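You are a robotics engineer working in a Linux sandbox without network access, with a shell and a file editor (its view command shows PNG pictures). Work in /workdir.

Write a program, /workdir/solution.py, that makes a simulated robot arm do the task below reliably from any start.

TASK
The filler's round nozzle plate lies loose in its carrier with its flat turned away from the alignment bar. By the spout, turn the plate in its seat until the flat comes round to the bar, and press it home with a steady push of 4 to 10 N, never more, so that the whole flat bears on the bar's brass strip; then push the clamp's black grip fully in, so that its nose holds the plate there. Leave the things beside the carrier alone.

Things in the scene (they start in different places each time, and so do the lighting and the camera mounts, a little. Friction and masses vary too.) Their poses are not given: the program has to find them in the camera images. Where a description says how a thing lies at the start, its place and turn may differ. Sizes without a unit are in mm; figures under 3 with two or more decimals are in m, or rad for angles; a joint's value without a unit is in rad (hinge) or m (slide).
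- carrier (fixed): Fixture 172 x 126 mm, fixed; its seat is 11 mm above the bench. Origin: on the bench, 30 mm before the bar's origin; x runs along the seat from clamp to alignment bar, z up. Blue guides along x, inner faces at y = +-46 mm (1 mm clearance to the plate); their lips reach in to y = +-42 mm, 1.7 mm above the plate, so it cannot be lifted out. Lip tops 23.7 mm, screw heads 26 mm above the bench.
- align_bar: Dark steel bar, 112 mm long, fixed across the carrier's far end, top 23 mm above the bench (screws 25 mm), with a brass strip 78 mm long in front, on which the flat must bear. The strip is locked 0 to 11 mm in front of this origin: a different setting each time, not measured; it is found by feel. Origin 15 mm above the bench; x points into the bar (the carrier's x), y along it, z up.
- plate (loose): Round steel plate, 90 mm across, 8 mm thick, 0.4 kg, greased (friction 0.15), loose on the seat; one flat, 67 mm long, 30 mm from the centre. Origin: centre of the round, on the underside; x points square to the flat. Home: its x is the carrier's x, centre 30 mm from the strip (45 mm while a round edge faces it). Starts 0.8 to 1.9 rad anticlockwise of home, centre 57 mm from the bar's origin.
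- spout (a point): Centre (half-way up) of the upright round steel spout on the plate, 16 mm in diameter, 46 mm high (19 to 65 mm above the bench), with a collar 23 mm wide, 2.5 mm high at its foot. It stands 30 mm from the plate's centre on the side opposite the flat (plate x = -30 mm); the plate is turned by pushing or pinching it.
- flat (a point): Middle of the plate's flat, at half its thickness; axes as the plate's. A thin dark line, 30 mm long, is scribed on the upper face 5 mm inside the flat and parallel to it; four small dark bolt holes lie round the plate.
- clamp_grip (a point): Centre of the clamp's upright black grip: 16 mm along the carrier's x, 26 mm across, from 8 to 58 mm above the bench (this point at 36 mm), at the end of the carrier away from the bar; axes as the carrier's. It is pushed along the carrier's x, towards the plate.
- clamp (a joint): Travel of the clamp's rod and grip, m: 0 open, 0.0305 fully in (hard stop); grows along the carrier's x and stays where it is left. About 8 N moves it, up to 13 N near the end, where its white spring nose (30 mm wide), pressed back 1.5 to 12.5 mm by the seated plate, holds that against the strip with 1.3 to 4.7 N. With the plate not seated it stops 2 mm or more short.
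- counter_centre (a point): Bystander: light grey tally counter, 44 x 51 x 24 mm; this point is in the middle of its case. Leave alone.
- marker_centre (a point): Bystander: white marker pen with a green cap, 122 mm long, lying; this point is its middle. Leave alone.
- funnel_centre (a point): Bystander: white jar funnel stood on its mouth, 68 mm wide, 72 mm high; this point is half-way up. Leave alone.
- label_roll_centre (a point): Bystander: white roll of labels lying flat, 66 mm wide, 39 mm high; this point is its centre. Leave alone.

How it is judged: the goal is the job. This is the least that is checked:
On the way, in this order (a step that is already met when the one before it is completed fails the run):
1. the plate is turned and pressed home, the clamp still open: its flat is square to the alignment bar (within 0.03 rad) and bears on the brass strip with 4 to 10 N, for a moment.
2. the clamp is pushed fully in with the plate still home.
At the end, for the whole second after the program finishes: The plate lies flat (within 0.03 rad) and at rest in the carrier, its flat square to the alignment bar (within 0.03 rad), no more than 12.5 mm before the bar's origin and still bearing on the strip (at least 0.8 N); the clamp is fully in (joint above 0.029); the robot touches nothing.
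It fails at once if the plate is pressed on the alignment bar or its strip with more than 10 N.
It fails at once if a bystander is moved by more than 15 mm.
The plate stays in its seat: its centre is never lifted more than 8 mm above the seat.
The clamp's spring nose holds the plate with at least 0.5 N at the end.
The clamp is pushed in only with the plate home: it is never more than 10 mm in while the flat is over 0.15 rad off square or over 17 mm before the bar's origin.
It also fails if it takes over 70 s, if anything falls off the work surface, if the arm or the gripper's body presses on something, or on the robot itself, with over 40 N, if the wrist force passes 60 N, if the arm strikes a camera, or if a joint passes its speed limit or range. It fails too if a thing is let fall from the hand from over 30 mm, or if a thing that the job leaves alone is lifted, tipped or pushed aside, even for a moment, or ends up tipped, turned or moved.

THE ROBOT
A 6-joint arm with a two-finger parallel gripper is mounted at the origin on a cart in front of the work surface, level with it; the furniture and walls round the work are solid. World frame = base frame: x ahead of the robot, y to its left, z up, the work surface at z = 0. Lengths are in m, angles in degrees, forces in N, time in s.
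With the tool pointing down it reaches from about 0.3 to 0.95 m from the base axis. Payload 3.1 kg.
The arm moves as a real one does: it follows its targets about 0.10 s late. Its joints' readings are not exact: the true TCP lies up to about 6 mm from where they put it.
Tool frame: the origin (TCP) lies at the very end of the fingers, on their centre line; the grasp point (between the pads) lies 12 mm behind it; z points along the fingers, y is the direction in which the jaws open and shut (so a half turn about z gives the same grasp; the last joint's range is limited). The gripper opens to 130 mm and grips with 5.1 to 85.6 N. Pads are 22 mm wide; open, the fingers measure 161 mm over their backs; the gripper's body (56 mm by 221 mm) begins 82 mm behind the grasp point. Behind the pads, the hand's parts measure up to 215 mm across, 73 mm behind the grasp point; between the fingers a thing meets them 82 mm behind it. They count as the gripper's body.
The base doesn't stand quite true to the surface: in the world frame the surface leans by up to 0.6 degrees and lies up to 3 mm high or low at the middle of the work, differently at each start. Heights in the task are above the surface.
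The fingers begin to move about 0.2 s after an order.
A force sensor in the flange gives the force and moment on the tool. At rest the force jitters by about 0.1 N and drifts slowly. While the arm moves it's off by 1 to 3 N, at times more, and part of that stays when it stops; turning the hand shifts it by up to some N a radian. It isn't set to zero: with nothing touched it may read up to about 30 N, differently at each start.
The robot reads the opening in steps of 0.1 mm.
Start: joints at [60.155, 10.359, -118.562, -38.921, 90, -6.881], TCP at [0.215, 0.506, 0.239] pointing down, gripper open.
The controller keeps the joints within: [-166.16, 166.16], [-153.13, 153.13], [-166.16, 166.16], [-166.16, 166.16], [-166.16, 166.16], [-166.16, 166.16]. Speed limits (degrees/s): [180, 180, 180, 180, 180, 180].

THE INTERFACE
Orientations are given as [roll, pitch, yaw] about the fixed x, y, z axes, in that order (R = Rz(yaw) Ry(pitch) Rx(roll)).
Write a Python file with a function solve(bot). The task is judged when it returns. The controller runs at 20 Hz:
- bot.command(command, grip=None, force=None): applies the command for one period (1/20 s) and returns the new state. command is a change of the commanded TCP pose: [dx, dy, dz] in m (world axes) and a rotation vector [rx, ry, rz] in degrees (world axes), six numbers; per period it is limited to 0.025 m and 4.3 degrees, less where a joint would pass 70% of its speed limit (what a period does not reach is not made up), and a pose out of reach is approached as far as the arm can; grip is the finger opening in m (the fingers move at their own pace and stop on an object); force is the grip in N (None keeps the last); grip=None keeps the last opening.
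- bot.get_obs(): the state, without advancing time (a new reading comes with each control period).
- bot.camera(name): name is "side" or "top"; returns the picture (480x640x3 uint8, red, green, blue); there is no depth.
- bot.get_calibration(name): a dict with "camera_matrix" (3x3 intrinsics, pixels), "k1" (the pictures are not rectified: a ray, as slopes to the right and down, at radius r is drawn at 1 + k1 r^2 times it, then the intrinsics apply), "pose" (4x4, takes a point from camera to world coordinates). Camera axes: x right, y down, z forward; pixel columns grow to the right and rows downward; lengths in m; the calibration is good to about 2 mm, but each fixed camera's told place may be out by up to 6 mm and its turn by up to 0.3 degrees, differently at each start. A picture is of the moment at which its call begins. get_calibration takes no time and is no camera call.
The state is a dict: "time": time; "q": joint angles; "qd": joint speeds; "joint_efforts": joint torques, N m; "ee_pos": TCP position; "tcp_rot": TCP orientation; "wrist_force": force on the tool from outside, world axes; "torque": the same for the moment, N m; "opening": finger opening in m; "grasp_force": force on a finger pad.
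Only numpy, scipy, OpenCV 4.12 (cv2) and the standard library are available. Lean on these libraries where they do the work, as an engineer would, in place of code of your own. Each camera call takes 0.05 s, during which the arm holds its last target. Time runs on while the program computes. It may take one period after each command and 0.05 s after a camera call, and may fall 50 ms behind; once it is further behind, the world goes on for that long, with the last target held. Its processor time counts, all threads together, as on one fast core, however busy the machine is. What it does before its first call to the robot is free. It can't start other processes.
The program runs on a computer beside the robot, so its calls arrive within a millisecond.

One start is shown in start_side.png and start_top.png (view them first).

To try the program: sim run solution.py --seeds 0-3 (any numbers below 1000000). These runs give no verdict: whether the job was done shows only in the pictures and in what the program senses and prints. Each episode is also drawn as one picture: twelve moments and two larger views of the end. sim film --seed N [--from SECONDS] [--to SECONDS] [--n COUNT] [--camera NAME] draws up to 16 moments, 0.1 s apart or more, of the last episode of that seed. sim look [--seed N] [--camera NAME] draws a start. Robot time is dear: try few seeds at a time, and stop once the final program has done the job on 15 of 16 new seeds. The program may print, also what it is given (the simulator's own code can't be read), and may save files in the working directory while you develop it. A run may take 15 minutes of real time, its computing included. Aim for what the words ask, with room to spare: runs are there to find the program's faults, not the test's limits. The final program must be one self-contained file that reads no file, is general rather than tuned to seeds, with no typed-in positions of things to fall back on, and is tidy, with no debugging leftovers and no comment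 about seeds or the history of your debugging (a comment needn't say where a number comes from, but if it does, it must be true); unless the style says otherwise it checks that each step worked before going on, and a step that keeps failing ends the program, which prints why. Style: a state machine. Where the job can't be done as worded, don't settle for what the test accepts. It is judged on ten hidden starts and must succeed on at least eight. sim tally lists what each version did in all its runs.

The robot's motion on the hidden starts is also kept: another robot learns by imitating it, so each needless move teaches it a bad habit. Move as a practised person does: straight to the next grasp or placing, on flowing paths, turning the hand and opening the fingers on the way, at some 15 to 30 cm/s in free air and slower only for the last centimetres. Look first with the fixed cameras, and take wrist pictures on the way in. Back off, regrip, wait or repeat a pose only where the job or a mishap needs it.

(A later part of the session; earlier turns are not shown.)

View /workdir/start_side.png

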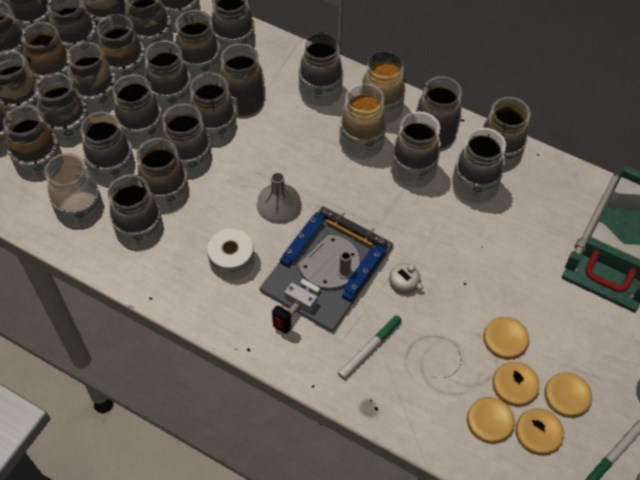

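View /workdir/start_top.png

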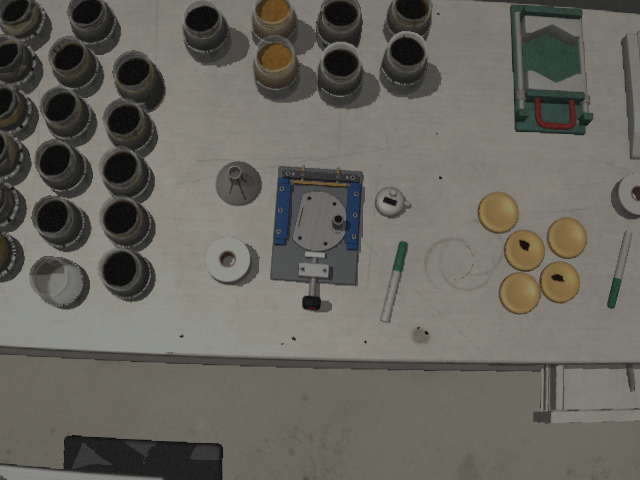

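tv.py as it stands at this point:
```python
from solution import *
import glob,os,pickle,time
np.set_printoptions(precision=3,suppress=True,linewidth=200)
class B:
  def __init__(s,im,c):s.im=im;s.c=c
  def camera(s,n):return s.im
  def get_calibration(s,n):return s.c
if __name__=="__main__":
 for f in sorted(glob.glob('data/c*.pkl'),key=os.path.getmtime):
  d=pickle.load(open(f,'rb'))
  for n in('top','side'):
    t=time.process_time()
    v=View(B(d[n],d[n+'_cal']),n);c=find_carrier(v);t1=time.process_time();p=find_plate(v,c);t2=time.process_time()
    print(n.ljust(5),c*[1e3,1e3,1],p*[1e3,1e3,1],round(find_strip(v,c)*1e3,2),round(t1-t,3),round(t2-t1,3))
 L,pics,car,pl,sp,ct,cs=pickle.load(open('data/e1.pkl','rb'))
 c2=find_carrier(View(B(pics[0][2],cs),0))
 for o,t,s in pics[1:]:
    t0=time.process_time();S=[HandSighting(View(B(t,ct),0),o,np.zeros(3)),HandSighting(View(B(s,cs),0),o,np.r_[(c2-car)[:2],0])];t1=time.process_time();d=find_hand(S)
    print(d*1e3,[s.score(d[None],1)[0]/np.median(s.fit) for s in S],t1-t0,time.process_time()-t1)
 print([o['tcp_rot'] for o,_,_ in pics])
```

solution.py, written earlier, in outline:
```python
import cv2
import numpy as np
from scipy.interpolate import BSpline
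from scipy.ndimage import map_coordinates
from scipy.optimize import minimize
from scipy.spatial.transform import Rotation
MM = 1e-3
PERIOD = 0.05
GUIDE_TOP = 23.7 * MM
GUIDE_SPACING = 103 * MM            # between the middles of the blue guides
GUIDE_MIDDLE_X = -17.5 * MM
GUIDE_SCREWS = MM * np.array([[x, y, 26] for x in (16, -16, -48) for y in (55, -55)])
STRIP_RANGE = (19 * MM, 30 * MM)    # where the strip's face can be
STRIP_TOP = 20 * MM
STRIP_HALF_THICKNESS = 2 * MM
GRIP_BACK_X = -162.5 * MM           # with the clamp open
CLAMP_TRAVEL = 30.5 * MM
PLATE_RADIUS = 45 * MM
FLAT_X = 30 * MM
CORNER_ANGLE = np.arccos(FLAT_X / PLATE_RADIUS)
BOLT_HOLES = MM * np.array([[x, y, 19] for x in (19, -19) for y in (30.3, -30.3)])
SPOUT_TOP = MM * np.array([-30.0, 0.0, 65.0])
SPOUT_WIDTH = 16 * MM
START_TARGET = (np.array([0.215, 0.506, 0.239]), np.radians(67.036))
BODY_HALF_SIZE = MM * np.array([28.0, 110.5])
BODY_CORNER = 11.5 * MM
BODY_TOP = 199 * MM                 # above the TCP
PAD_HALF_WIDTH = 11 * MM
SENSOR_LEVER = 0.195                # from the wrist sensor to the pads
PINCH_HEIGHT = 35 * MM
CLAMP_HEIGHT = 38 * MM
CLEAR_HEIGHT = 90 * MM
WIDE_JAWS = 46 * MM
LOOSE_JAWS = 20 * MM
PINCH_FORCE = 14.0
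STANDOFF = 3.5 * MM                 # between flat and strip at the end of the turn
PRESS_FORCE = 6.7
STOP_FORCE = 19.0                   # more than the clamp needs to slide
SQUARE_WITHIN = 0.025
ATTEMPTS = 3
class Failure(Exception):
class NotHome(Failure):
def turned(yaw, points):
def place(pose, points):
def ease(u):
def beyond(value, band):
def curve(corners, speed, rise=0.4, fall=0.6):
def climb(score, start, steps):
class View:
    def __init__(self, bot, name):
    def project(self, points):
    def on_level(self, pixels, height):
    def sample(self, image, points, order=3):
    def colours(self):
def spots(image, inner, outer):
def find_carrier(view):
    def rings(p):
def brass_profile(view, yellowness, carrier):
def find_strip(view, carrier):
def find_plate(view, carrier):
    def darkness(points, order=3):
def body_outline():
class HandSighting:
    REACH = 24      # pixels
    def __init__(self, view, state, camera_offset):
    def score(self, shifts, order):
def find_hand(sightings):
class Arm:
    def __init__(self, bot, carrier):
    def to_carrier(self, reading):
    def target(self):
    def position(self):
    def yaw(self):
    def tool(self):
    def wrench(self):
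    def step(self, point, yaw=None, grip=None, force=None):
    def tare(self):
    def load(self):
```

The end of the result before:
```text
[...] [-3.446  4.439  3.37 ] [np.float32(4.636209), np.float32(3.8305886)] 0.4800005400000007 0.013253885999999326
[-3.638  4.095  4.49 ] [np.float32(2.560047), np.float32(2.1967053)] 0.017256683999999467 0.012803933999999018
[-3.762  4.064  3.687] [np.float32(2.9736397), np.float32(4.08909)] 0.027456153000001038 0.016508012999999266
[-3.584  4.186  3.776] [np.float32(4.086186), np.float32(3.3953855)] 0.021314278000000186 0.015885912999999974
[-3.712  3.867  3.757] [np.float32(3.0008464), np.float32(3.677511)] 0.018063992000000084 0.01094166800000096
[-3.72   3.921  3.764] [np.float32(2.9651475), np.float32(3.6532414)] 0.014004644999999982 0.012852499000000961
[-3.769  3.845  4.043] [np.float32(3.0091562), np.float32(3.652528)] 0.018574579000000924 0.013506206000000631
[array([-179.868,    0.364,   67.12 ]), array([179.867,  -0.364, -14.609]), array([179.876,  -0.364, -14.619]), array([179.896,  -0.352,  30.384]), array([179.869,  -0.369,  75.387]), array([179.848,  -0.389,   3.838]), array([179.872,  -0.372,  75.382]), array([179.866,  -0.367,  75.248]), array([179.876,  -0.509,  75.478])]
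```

```bash
cd /workdir; cat > touch.py <<'E'
def HOOK(j):
    w=j.withdraw
    def touch():
        w();a=j.arm;g=place(j.plate,SPOUT_TOP);g[2]=.078
        for _,p in curve([a.target,(a.target+g)/2+[0,0,.01],g],.12):a.step(p)
        for _ in range(8):a.step(a.target)
        a.tare()
        for _ in range(120):
            a.step(a.target-[0,0,.0002])
            if a.load()[2]>2:break
        print('touch',a.position*1e3,a.load())
    j.withdraw=touch
E
cat > an.py <<'E'
import sys,pickle,glob,os
from solution import *
from tv import B
np.set_printoptions(precision=2,suppress=True,linewidth=220,sign=' ',floatmode='fixed')
def load(k): return pickle.load(open(f'data/r{k}.pkl','rb'))
def rows(d):
    c=d['car']
    for o in d['L']:
        tc=lambda p:turned(-c[2],p+o['shift']-[*c[:2],0])*1e3
        R=Rotation.from_euler('xyz',o['tcp_rot'],degrees=True)
        w=R.inv().apply([o['wrist_force'],o['torque']])-o['zero'].reshape(2,3);f,m=turned(-c[2],R.apply(w))
        yield o,tc(o['cmd']),tc(o['ee_pos']),f,np.array([-m[1],m[0]])/SENSOR_LEVER,m[2]
if __name__=="__main__":
    d=load(sys.argv[1]);n=int(sys.argv[2]);tags=sys.argv[3:]
    for i,(o,c,e,f,fm,mz) in enumerate(rows(d)):
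        if o['tag'] in tags and i%n==0 and c[2]<140: print(f"{o['time']:.2f}",o['tag'],c,e-c,'yaw %.1f'%np.degrees(o['cyaw']),'F',f,'Fm',fm,'mz %.0f'%(mz*1e3),'op %.1f %.1f'%(o['opening']*1e3,o['grasp_force']))
E
cat solution.py harness.py touch.py > dev.py; sim run dev.py --seeds 1
```

```text
seed 1: ran (23.77 s, 0.32 s of it while the program computed)
  peaks (forces smoothed over 0.04 s; joint_speed as a share of its limit): {'wrist_N': 28.3, 'joint_speed': 0.56}
  printed:
    touch [-38.12   1.36  65.26] [-2.43  1.7   3.81]
    Done: the plate is home and the clamp is in
    id 2848162 T 20.5667 shift [-2.22  0.12  3.53] strip 21.77621113185726 plate [-7.79  0.97  0.23]
seed 1 drawn, picture: /workdir/pics/film_14_1.png
1 run
```

```bash
cd /workdir; python3 an.py 2848162 2 reach pinch turn press cross clamp withdraw
```

View /workdir/pics/film_14_1.png

```text
3.82 reach [-36.47 -28.67 119.82] [-4.44  1.96 20.69] yaw -18.4 F [ 0.77  0.32 -2.02] Fm [-0.25  0.36] mz 10 op 46.0 0.0
3.97 reach [-36.47 -28.67  98.44] [-2.21 -1.71 17.92] yaw -18.4 F [ 0.20  0.19  1.88] Fm [ 0.29  0.16] mz 12 op 46.0 0.0
4.12 reach [-36.47 -28.67  80.19] [-1.59 -1.46 15.54] yaw -18.4 F [ 0.98 -0.37  3.48] Fm [ 0.40  0.05] mz -11 op 46.0 0.0
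4.22 reach [-36.47 -28.67  65.24] [-2.21 -1.13 15.60] yaw -18.4 F [-0.32 -0.22  0.52] Fm [-0.10  0.25] mz -0 op 46.0 0.0
4.32 reach [-36.47 -28.67  53.61] [-3.01 -1.55 12.58] yaw -18.4 F [ 0.61 -0.19  0.17] Fm [ 0.11  0.13] mz -18 op 46.0 0.0
4.42 reach [-36.47 -28.67  45.17] [-3.22 -2.28  8.76] yaw -18.4 F [ 0.02 -0.81  0.61] Fm [-0.10 -0.04] mz -13 op 46.0 0.0
4.52 reach [-36.47 -28.67  39.62] [-2.28 -1.65  5.56] yaw -18.4 F [ 0.56  0.26  0.48] Fm [ 0.12  0.23] mz 6 op 46.0 0.0
4.62 reach [-36.47 -28.67  36.51] [-1.55 -0.92  3.01] yaw -18.4 F [ 0.04  0.03  0.67] Fm [ 0.07  0.17] mz -10 op 46.0 0.0
4.72 reach [-36.47 -28.67  35.23] [-0.99 -0.34  1.19] yaw -18.4 F [ 0.01  0.40  0.38] Fm [ 0.10  0.15] mz -10 op 46.0 0.0
4.82 reach [-36.47 -28.67  35.00] [-0.63  0.04  0.12] yaw -18.4 F [ 0.23  0.76  0.63] Fm [ 0.05  0.22] mz -6 op 46.0 0.0
4.92 pinch [-36.47 -28.67  35.00] [-0.41  0.24 -0.16] yaw -18.4 F [ 0.11 -0.33  0.12] Fm [ 0.05  0.00] mz 5 op 46.0 0.0
5.02 pinch [-36.47 -28.67  35.00] [-0.33  0.35 -0.25] yaw -18.4 F [-0.25 -0.14  0.29] Fm [-0.01  0.01] mz -6 op 46.0 0.0
5.12 pinch [-36.47 -28.67  35.00] [-0.31  0.41 -0.31] yaw -18.4 F [ 0.23  0.10  0.38] Fm [-0.08  0.02] mz 8 op 29.0 0.0
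5.22 pinch [-36.47 -28.67  35.00] [-0.33  0.43 -0.38] yaw -18.4 F [-0.04  0.19  0.17] Fm [-0.02 -0.03] mz 9 op 19.8 0.0
5.32 pinch [-36.47 -28.67  35.00] [-0.31  0.43 -0.40] yaw -18.4 F [-0.08 -0.06  0.71] Fm [ 0.16 -0.01] mz -3 op 15.6 14.0
5.42 turn [-36.85 -28.60  35.00] [ 0.08  0.40 -0.39] yaw -18.9 F [ 0.43 -0.11  0.25] Fm [ 0.24 -0.24] mz 6 op 15.6 14.0
5.52 turn [-37.89 -28.38  35.00] [ 0.90  0.31 -0.42] yaw -20.1 F [ 0.01 -0.49  3.08] Fm [-0.09 -0.37] mz 33 op 15.6 14.0
5.62 turn [-39.39 -28.00  35.10] [ 2.02  0.25 -0.56] yaw -22.1 F [-0.00  0.01  6.73] Fm [ 0.18 -0.33] mz 26 op 15.6 14.0
5.72 turn [-41.14 -27.45  35.33] [ 2.64  0.21 -0.77] yaw -24.7 F [ 1.01 -0.73  5.35] Fm [ 0.98 -0.77] mz 6 op 15.6 14.0
5.82 turn [-42.95 -26.71  35.50] [ 2.74  0.20 -0.91] yaw -27.9 F [ 1.42 -0.77  4.82] Fm [ 0.97 -0.83] mz 38 op 15.6 14.0
5.92 turn [-44.66 -25.75  35.65] [ 2.55  0.06 -1.03] yaw -31.5 F [ 1.34 -0.67  4.77] Fm [ 0.89 -0.83] mz 30 op 15.6 14.0
6.02 turn [-46.43 -24.56  35.79] [ 2.47 -0.09 -1.15] yaw -35.6 F [ 2.22 -0.65  4.33] Fm [ 0.60 -1.13] mz 27 op 15.6 14.0
6.12 turn [-48.24 -23.14  35.92] [ 2.42 -0.24 -1.26] yaw -40.0 F [ 2.34 -1.15  4.21] Fm [ 0.58 -1.24] mz 33 op 15.6 14.0
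6.22 turn [-49.98 -21.50  36.03] [ 2.27 -0.42 -1.32] yaw -44.6 F [ 2.49 -1.27  4.72] Fm [ 0.52 -1.43] mz 34 op 15.6 14.0
6.32 turn [-51.30 -19.65  36.14] [ 1.75 -0.76 -1.41] yaw -49.4 F [ 1.96 -3.44  2.70] Fm [-0.17 -2.75] mz 20 op 15.6 14.0
6.42 turn [-52.11 -17.69  36.17] [ 1.02 -1.15 -1.42] yaw -54.2 F [ 3.29 -2.25  3.93] Fm [ 0.19 -1.48] mz 42 op 15.6 14.0
6.52 turn [-52.38 -15.55  36.25] [ 0.08 -1.81 -1.48] yaw -59.1 F [ 2.80 -3.62  3.69] Fm [-0.15 -1.75] mz 41 op 15.6 14.1
6.62 turn [-52.12 -13.33  36.33] [-0.65 -2.11 -1.54] yaw -63.9 F [ 2.75 -3.47  3.26] Fm [-0.60 -1.83] mz 58 op 15.6 14.1
6.72 turn [-51.37 -11.10  36.42] [-1.23 -2.18 -1.64] yaw -68.5 F [ 2.17 -5.15  3.68] Fm [-0.92 -1.93] mz 67 op 15.6 14.1
6.82 turn [-50.21  -8.93  36.51] [-1.72 -2.14 -1.72] yaw -72.9 F [ 2.80 -4.04  2.20] Fm [-1.16 -1.75] mz 59 op 15.6 14.1
6.92 turn [-48.76  -6.86  36.54] [-2.07 -2.00 -1.76] yaw -77.0 F [ 2.00 -4.30  2.92] Fm [-1.27 -1.73] mz 62 op 15.6 14.1
7.02 turn [-47.15  -4.98  36.61] [-2.27 -1.81 -1.84] yaw -80.6 F [ 2.94 -5.46  3.11] Fm [-1.45 -1.65] mz 72 op 15.6 14.1
7.12 turn [-45.52  -3.32  36.67] [-2.47 -1.45 -1.90] yaw -83.8 F [ 1.97 -4.47  3.51] Fm [-1.39 -1.57] mz 74 op 15.6 14.1
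7.22 turn [-44.03  -1.96  36.71] [-2.64 -0.93 -1.96] yaw -86.4 F [ 3.02 -5.18  2.73] Fm [-1.33 -1.54] mz 68 op 15.6 14.1
7.32 turn [-42.81  -0.93  36.74] [-2.82 -0.48 -2.00] yaw -88.3 F [ 2.44 -7.24  2.83] Fm [-1.62 -2.44] mz 62 op 15.6 14.1
7.42 turn [-42.01  -0.32  36.79] [-2.76  0.03 -2.04] yaw -89.6 F [ 2.29 -7.04  1.32] Fm [-1.49 -2.37] mz 42 op 15.6 14.1
7.52 turn [-41.72  -0.13  36.79] [-2.30  0.45 -2.02] yaw -90.0 F [ 2.13 -7.18  0.56] Fm [-1.69 -2.66] mz 29 op 15.6 14.1
7.62 press [-41.72  -0.13  36.79] [-1.87  0.65 -2.00] yaw -90.0 F [ 2.20 -7.15 -1.59] Fm [-1.63 -2.95] mz 14 op 15.6 14.1
7.72 press [-41.72  -0.13  36.79] [-1.64  0.70 -1.98] yaw -90.0 F [ 2.79 -7.78 -2.22] Fm [-1.41 -3.31] mz 26 op 15.6 14.0
7.82 press [-41.72  -0.13  36.79] [-0.57  1.42 -1.52] yaw -90.0 F [ 3.30 -5.19  0.25] Fm [ 0.07 -0.09] mz 82 op 19.5 0.0
7.92 press [-41.72  -0.13  36.79] [-0.11  1.48 -1.07] yaw -90.0 F [ 3.13 -5.36 -0.48] Fm [ 0.05 -0.12] mz 80 op 19.9 0.0
8.02 press [-41.72  -0.13  36.79] [-0.13  1.22 -0.84] yaw -90.0 F [ 3.56 -5.33 -0.01] Fm [-0.03 -0.10] mz 82 op 20.0 0.0
8.12 press [-40.89  -0.13  36.79] [-0.85  0.95 -0.67] yaw -90.0 F [-0.20  0.26  0.18] Fm [ 0.03  0.13] mz 3 op 20.0 0.0
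8.22 press [-40.09  -0.13  36.79] [-1.08  0.58 -0.36] yaw -90.0 F [-0.45  0.56 -0.96] Fm [-0.61 -0.01] mz 2 op 20.0 0.3
8.32 press [-39.52  -0.13  36.79] [-1.00  0.42 -0.07] yaw -90.0 F [-1.06  0.01 -0.76] Fm [-0.68  0.05] mz 2 op 20.0 0.3
8.42 press [-39.10  -0.13  36.79] [-0.73  0.26  0.27] yaw -90.0 F [-0.72  0.18 -0.39] Fm [-0.57  0.01] mz -13 op 20.0 0.3
8.52 press [-38.80  -0.13  36.79] [-0.53  0.20  0.49] yaw -90.0 F [-1.22  0.27 -0.42] Fm [-0.63 -0.00] mz -1 op 20.0 0.3
8.62 press [-38.57  -0.13  36.79] [-0.38  0.18  0.65] yaw -90.0 F [-1.10  0.37 -0.63] Fm [-0.65  0.04] mz 1 op 20.0 0.3
8.72 press [-38.36  -0.13  36.79] [-0.29  0.14  0.55] yaw -90.0 F [-1.26  0.41  0.34] Fm [-0.88  0.04] mz -3 op 20.0 0.4
8.82 press [-38.16  -0.13  36.79] [-0.34  0.14  0.29] yaw -90.0 F [-1.41 -0.09  0.88] Fm [-1.01 -0.08] mz 9 op 20.0 0.4
8.92 press [-37.96  -0.13  36.79] [-0.45  0.24 -0.03] yaw -90.0 F [-1.50  0.39  0.47] Fm [-0.81 -0.09] mz 4 op 20.0 0.4
9.02 press [-37.75  -0.13  36.79] [-0.52  0.32 -0.24] yaw -90.0 F [-1.05  0.19  0.36] Fm [-0.82 -0.06] mz -6 op 20.0 0.4
9.12 press [-37.55  -0.13  36.79] [-0.55  0.37 -0.36] yaw -90.0 F [-1.05  0.02  0.69] Fm [-0.85 -0.07] mz -10 op 20.0 0.4
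9.22 press [-37.34  -0.13  36.79] [-0.58  0.40 -0.42] yaw -90.0 F [-1.07  0.14  1.02] Fm [-1.12 -0.09] mz -7 op 20.0 0.5
9.32 press [-37.16  -0.13  36.79] [-0.64  0.34 -0.44] yaw -90.0 F [-1.90  0.26  1.06] Fm [-1.70 -0.36] mz 10 op 20.0 0.7
9.42 press [-36.98  -0.13  36.79] [-0.68  0.26 -0.44] yaw -90.0 F [-1.98 -0.02  1.38] Fm [-1.90 -0.49] mz -13 op 20.0 0.8
9.52 press [-36.82  -0.13  36.79] [-0.76  0.20 -0.45] yaw -90.0 F [-2.56 -0.06  1.98] Fm [-2.61 -0.50] mz 5 op 20.0 1.2
9.62 press [-36.69  -0.13  36.79] [-0.85  0.18 -0.47] yaw -90.0 F [-3.52  0.38  2.88] Fm [-3.81 -0.18] mz 9 op 20.0 1.7
9.72 press [-36.60  -0.13  36.79] [-0.91  0.17 -0.47] yaw -90.0 F [-4.32  0.23  3.63] Fm [-4.93  0.04] mz -10 op 20.0 2.2
9.82 press [-36.54  -0.13  36.79] [-0.94  0.17 -0.49] yaw -90.0 F [-5.50  0.65  4.37] Fm [-5.97  0.32] mz 9 op 20.0 2.6
9.92 press [-36.52  -0.13  36.79] [-0.95  0.17 -0.49] yaw -90.0 F [-6.09  0.32  4.60] Fm [-6.38  0.33] mz -9 op 20.0 2.8
10.02 press [-36.51  -0.13  36.79] [-0.96  0.17 -0.49] yaw -90.0 F [-6.05  0.91  4.51] Fm [-6.49  0.38] mz 14 op 20.0 2.9
10.12 press [-36.50  -0.13  36.79] [-0.96  0.16 -0.49] yaw -90.0 F [-6.12  0.60  4.36] Fm [-6.56  0.31] mz 4 op 20.0 2.9
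10.22 press [-36.50  -0.13  36.79] [-0.97  0.16 -0.49] yaw -90.0 F [-5.80  0.75  4.35] Fm [-6.54  0.33] mz 2 op 20.0 2.9
10.32 press [-36.49  -0.13  36.79] [-0.98  0.16 -0.50] yaw -90.0 F [-6.09  0.58  4.87] Fm [-6.57  0.45] mz 2 op 20.0 2.9
10.42 press [-36.49  -0.13  36.79] [-0.98  0.16 -0.50] yaw -90.0 F [-5.91  1.08  4.65] Fm [-6.54  0.43] mz -0 op 20.0 2.9
10.52 cross [-36.49  -0.13  36.79] [-0.99  0.16 -0.50] yaw -90.0 F [-6.17  0.55  5.09] Fm [-6.59  0.42] mz -6 op 20.0 2.9
10.62 cross [-36.49  -0.13  36.79] [-0.98  0.16 -0.49] yaw -90.0 F [-5.87  1.05  4.89] Fm [-6.55  0.43] mz -8 op 20.0 2.9
10.72 cross [-36.49  -0.13  36.79] [-0.33  0.56 -0.56] yaw -90.0 F [-0.44  0.14  0.00] Fm [ 0.07  0.01] mz -10 op 26.6 0.0
10.82 cross [-36.49  -0.13  37.67] [ 0.16  1.07 -1.47] yaw -90.0 F [ 3.06 -0.08 -2.54] Fm [ 3.21 -0.18] mz 11 op 43.1 0.0
10.92 cross [-36.62  -0.13  43.09] [-0.40  1.61 -7.01] yaw -90.0 F [ 0.26  0.37 -1.62] Fm [-0.09  0.08] mz -2 op 45.7 0.0
11.02 cross [-37.70  -0.13  54.61] [  0.24   1.97 -12.54] yaw -90.0 F [ 0.36  0.15 -0.64] Fm [ 0.22  0.11] mz 11 op 46.0 0.0
11.12 cross [-41.79  -0.13  70.16] [  3.61   2.11 -15.04] yaw -89.5 F [ 0.57 -0.03  0.35] Fm [ 0.09  0.19] mz -6 op 46.0 0.0
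11.22 cross [-51.23  -0.12  84.13] [ 10.95   1.58 -11.79] yaw -84.7 F [ 0.83  0.17  1.95] Fm [ 0.34 -0.23] mz -27 op 46.0 0.0
11.32 cross [-66.26  -0.11  91.63] [17.42  2.27 -5.52] yaw -75.8 F [-1.24  1.14  1.39] Fm [-0.52 -0.69] mz -5 op 46.0 0.0
11.42 cross [-83.18  -0.09  93.13] [18.83  2.52 -0.82] yaw -64.0 F [-1.48 -1.52 -2.24] Fm [-0.79 -0.66] mz 10 op 46.0 0.0
11.52 cross [-100.17   -0.07   93.67] [18.41  2.62 -0.16] yaw -50.5 F [-1.48 -1.45 -0.75] Fm [-0.15  0.09] mz -9 op 46.0 0.0
11.62 cross [-117.17   -0.06   93.70] [ 17.62   1.76   0.21] yaw -36.5 F [-3.06  0.12  0.15] Fm [-0.06 -0.02] mz -16 op 39.5 0.0
11.72 cross [-134.16   -0.05   93.24] [ 17.23   1.18   0.60] yaw -23.3 F [-0.27 -0.36  0.85] Fm [ 0.02  0.11] mz -1 op 13.5 0.0
11.82 cross [-151.13   -0.03   92.28] [ 16.73   0.51   1.04] yaw -12.0 F [-0.07  1.60  0.32] Fm [-0.04 -0.02] mz -5 op 1.6 0.0
11.92 cross [-167.20   -0.02   87.18] [15.82 -0.09  4.70] yaw -3.9 F [-1.17  1.14  0.71] Fm [-0.04  0.14] mz -3 op 0.4 0.0
12.02 cross [-178.02   -0.01   74.68] [11.94 -0.66 12.08] yaw -0.1 F [ 0.25 -0.72  0.85] Fm [-0.30 -0.03] mz 8 op 0.4 0.0
12.12 cross [-181.55   -0.00   60.34] [ 5.92 -0.74 14.30] yaw 0.0 F [-1.63  0.83 -0.86] Fm [-0.41  0.01] mz -11 op 0.4 0.0
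12.22 cross [-181.69   -0.00   49.04] [ 2.39 -0.53 11.78] yaw 0.0 F [-1.12  0.58 -0.26] Fm [-0.10  0.03] mz -15 op 0.4 0.0
12.32 cross [-181.04   -0.00   41.92] [ 1.33 -0.44  8.03] yaw 0.0 F [-1.08  0.04 -1.51] Fm [ 0.16  0.14] mz -13 op 0.4 0.0
12.42 cross [-180.60   -0.00   38.67] [ 0.87 -0.47  4.31] yaw 0.0 F [-1.49 -0.27 -0.19] Fm [ 0.14 -0.07] mz -17 op 0.4 0.0
12.52 cross [-180.50   -0.00   38.00] [ 0.49 -0.21  1.43] yaw 0.0 F [-1.57  0.66  0.13] Fm [ 0.13  0.01] mz -7 op 0.4 0.0
12.67 clamp [-178.86    0.00   38.00] [-1.38  0.00  0.20] yaw 0.0 F [ 0.17  0.28  0.64] Fm [ 0.10 -0.01] mz 1 op 0.4 0.0
12.77 clamp [-174.25    0.00   38.00] [-4.88  0.60 -0.25] yaw 0.0 F [-1.15  0.01  0.44] Fm [-0.19  0.18] mz -11 op 0.4 0.0
12.87 clamp [-169.25    0.00   38.00] [-5.37  0.49 -0.33] yaw 0.0 F [ 0.24  0.08 -0.42] Fm [-0.09  0.03] mz -10 op 0.4 0.0
12.97 clamp [-164.25    0.00   38.00] [-6.71  0.37 -0.66] yaw 0.0 F [-8.69  2.77  7.46] Fm [-8.92  3.03] mz 83 op 0.4 4.4
13.07 clamp [-159.25    0.00   38.00] [-6.92  0.38 -0.69] yaw 0.0 F [-8.51  2.54  6.64] Fm [-8.84  2.92] mz 79 op 0.4 4.4
13.17 clamp [-154.25    0.00   38.00] [-7.02  0.36 -0.74] yaw 0.0 F [-8.83  3.09  6.81] Fm [-8.94  2.86] mz 59 op 0.4 4.4
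13.27 clamp [-150.20    0.00   38.00] [-6.26  0.35 -0.78] yaw 0.0 F [-7.68  3.12  5.70] Fm [-8.70  2.68] mz 63 op 0.4 4.3
13.37 clamp [-147.61    0.00   38.00] [-5.07  0.36 -0.82] yaw 0.0 F [-7.61  2.25  5.81] Fm [-8.55  2.42] mz 71 op 0.4 4.2
13.47 clamp [-145.95    0.00   38.00] [-4.45  0.34 -0.87] yaw 0.0 F [-9.34  2.47  7.02] Fm [-10.02   2.89] mz 80 op 0.4 4.9
13.57 clamp [-144.89    0.00   38.00] [-4.01  0.34 -0.90] yaw 0.0 F [-9.76  2.64  7.04] Fm [-10.33   3.04] mz 82 op 0.4 5.1
13.67 clamp [-144.16    0.00   38.00] [-3.77  0.34 -0.91] yaw 0.0 F [-9.70  2.88  7.11] Fm [-10.57   3.23] mz 84 op 0.4 5.2
13.77 clamp [-143.46   -0.00   38.00] [-3.77  0.34 -0.93] yaw 0.0 F [-10.10   3.20   6.88] Fm [-10.83   3.30] mz 83 op 0.4 5.3
13.87 clamp [-142.76   -0.00   38.00] [-3.82  0.32 -0.94] yaw 0.0 F [-10.12   3.56   6.91] Fm [-11.08   3.43] mz 106 op 0.4 5.4
13.97 clamp [-142.06   -0.00   38.00] [-3.87  0.33 -0.94] yaw 0.0 F [-11.17   3.30   6.90] Fm [-11.18   3.59] mz 89 op 0.4 5.5
14.07 clamp [-141.36   -0.00   38.00] [-3.91  0.32 -0.94] yaw 0.0 F [-11.17   3.13   7.84] Fm [-11.37   3.54] mz 89 op 0.4 5.6
14.17 clamp [-140.66   -0.00   38.00] [-3.96  0.33 -0.97] yaw 0.0 F [-10.91   3.21   8.06] Fm [-11.63   3.70] mz 88 op 0.4 5.7
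14.27 clamp [-139.96   -0.00   38.00] [-4.01  0.32 -0.98] yaw 0.0 F [-11.26   3.31   7.88] Fm [-11.76   3.68] mz 103 op 0.4 5.8
14.37 clamp [-139.26   -0.00   38.00] [-4.05  0.32 -0.98] yaw 0.0 F [-11.91   3.50   7.91] Fm [-11.94   3.78] mz 98 op 0.4 5.9
14.47 clamp [-138.56   -0.00   38.00] [-4.46  0.30 -1.04] yaw 0.0 F [-15.03   4.90  10.60] Fm [-15.06   5.06] mz 107 op 0.4 7.4
14.57 clamp [-137.86   -0.00   38.00] [-5.11  0.27 -1.09] yaw 0.0 F [-18.63   5.86  14.00] Fm [-18.32   6.58] mz 165 op 0.4 9.1
```

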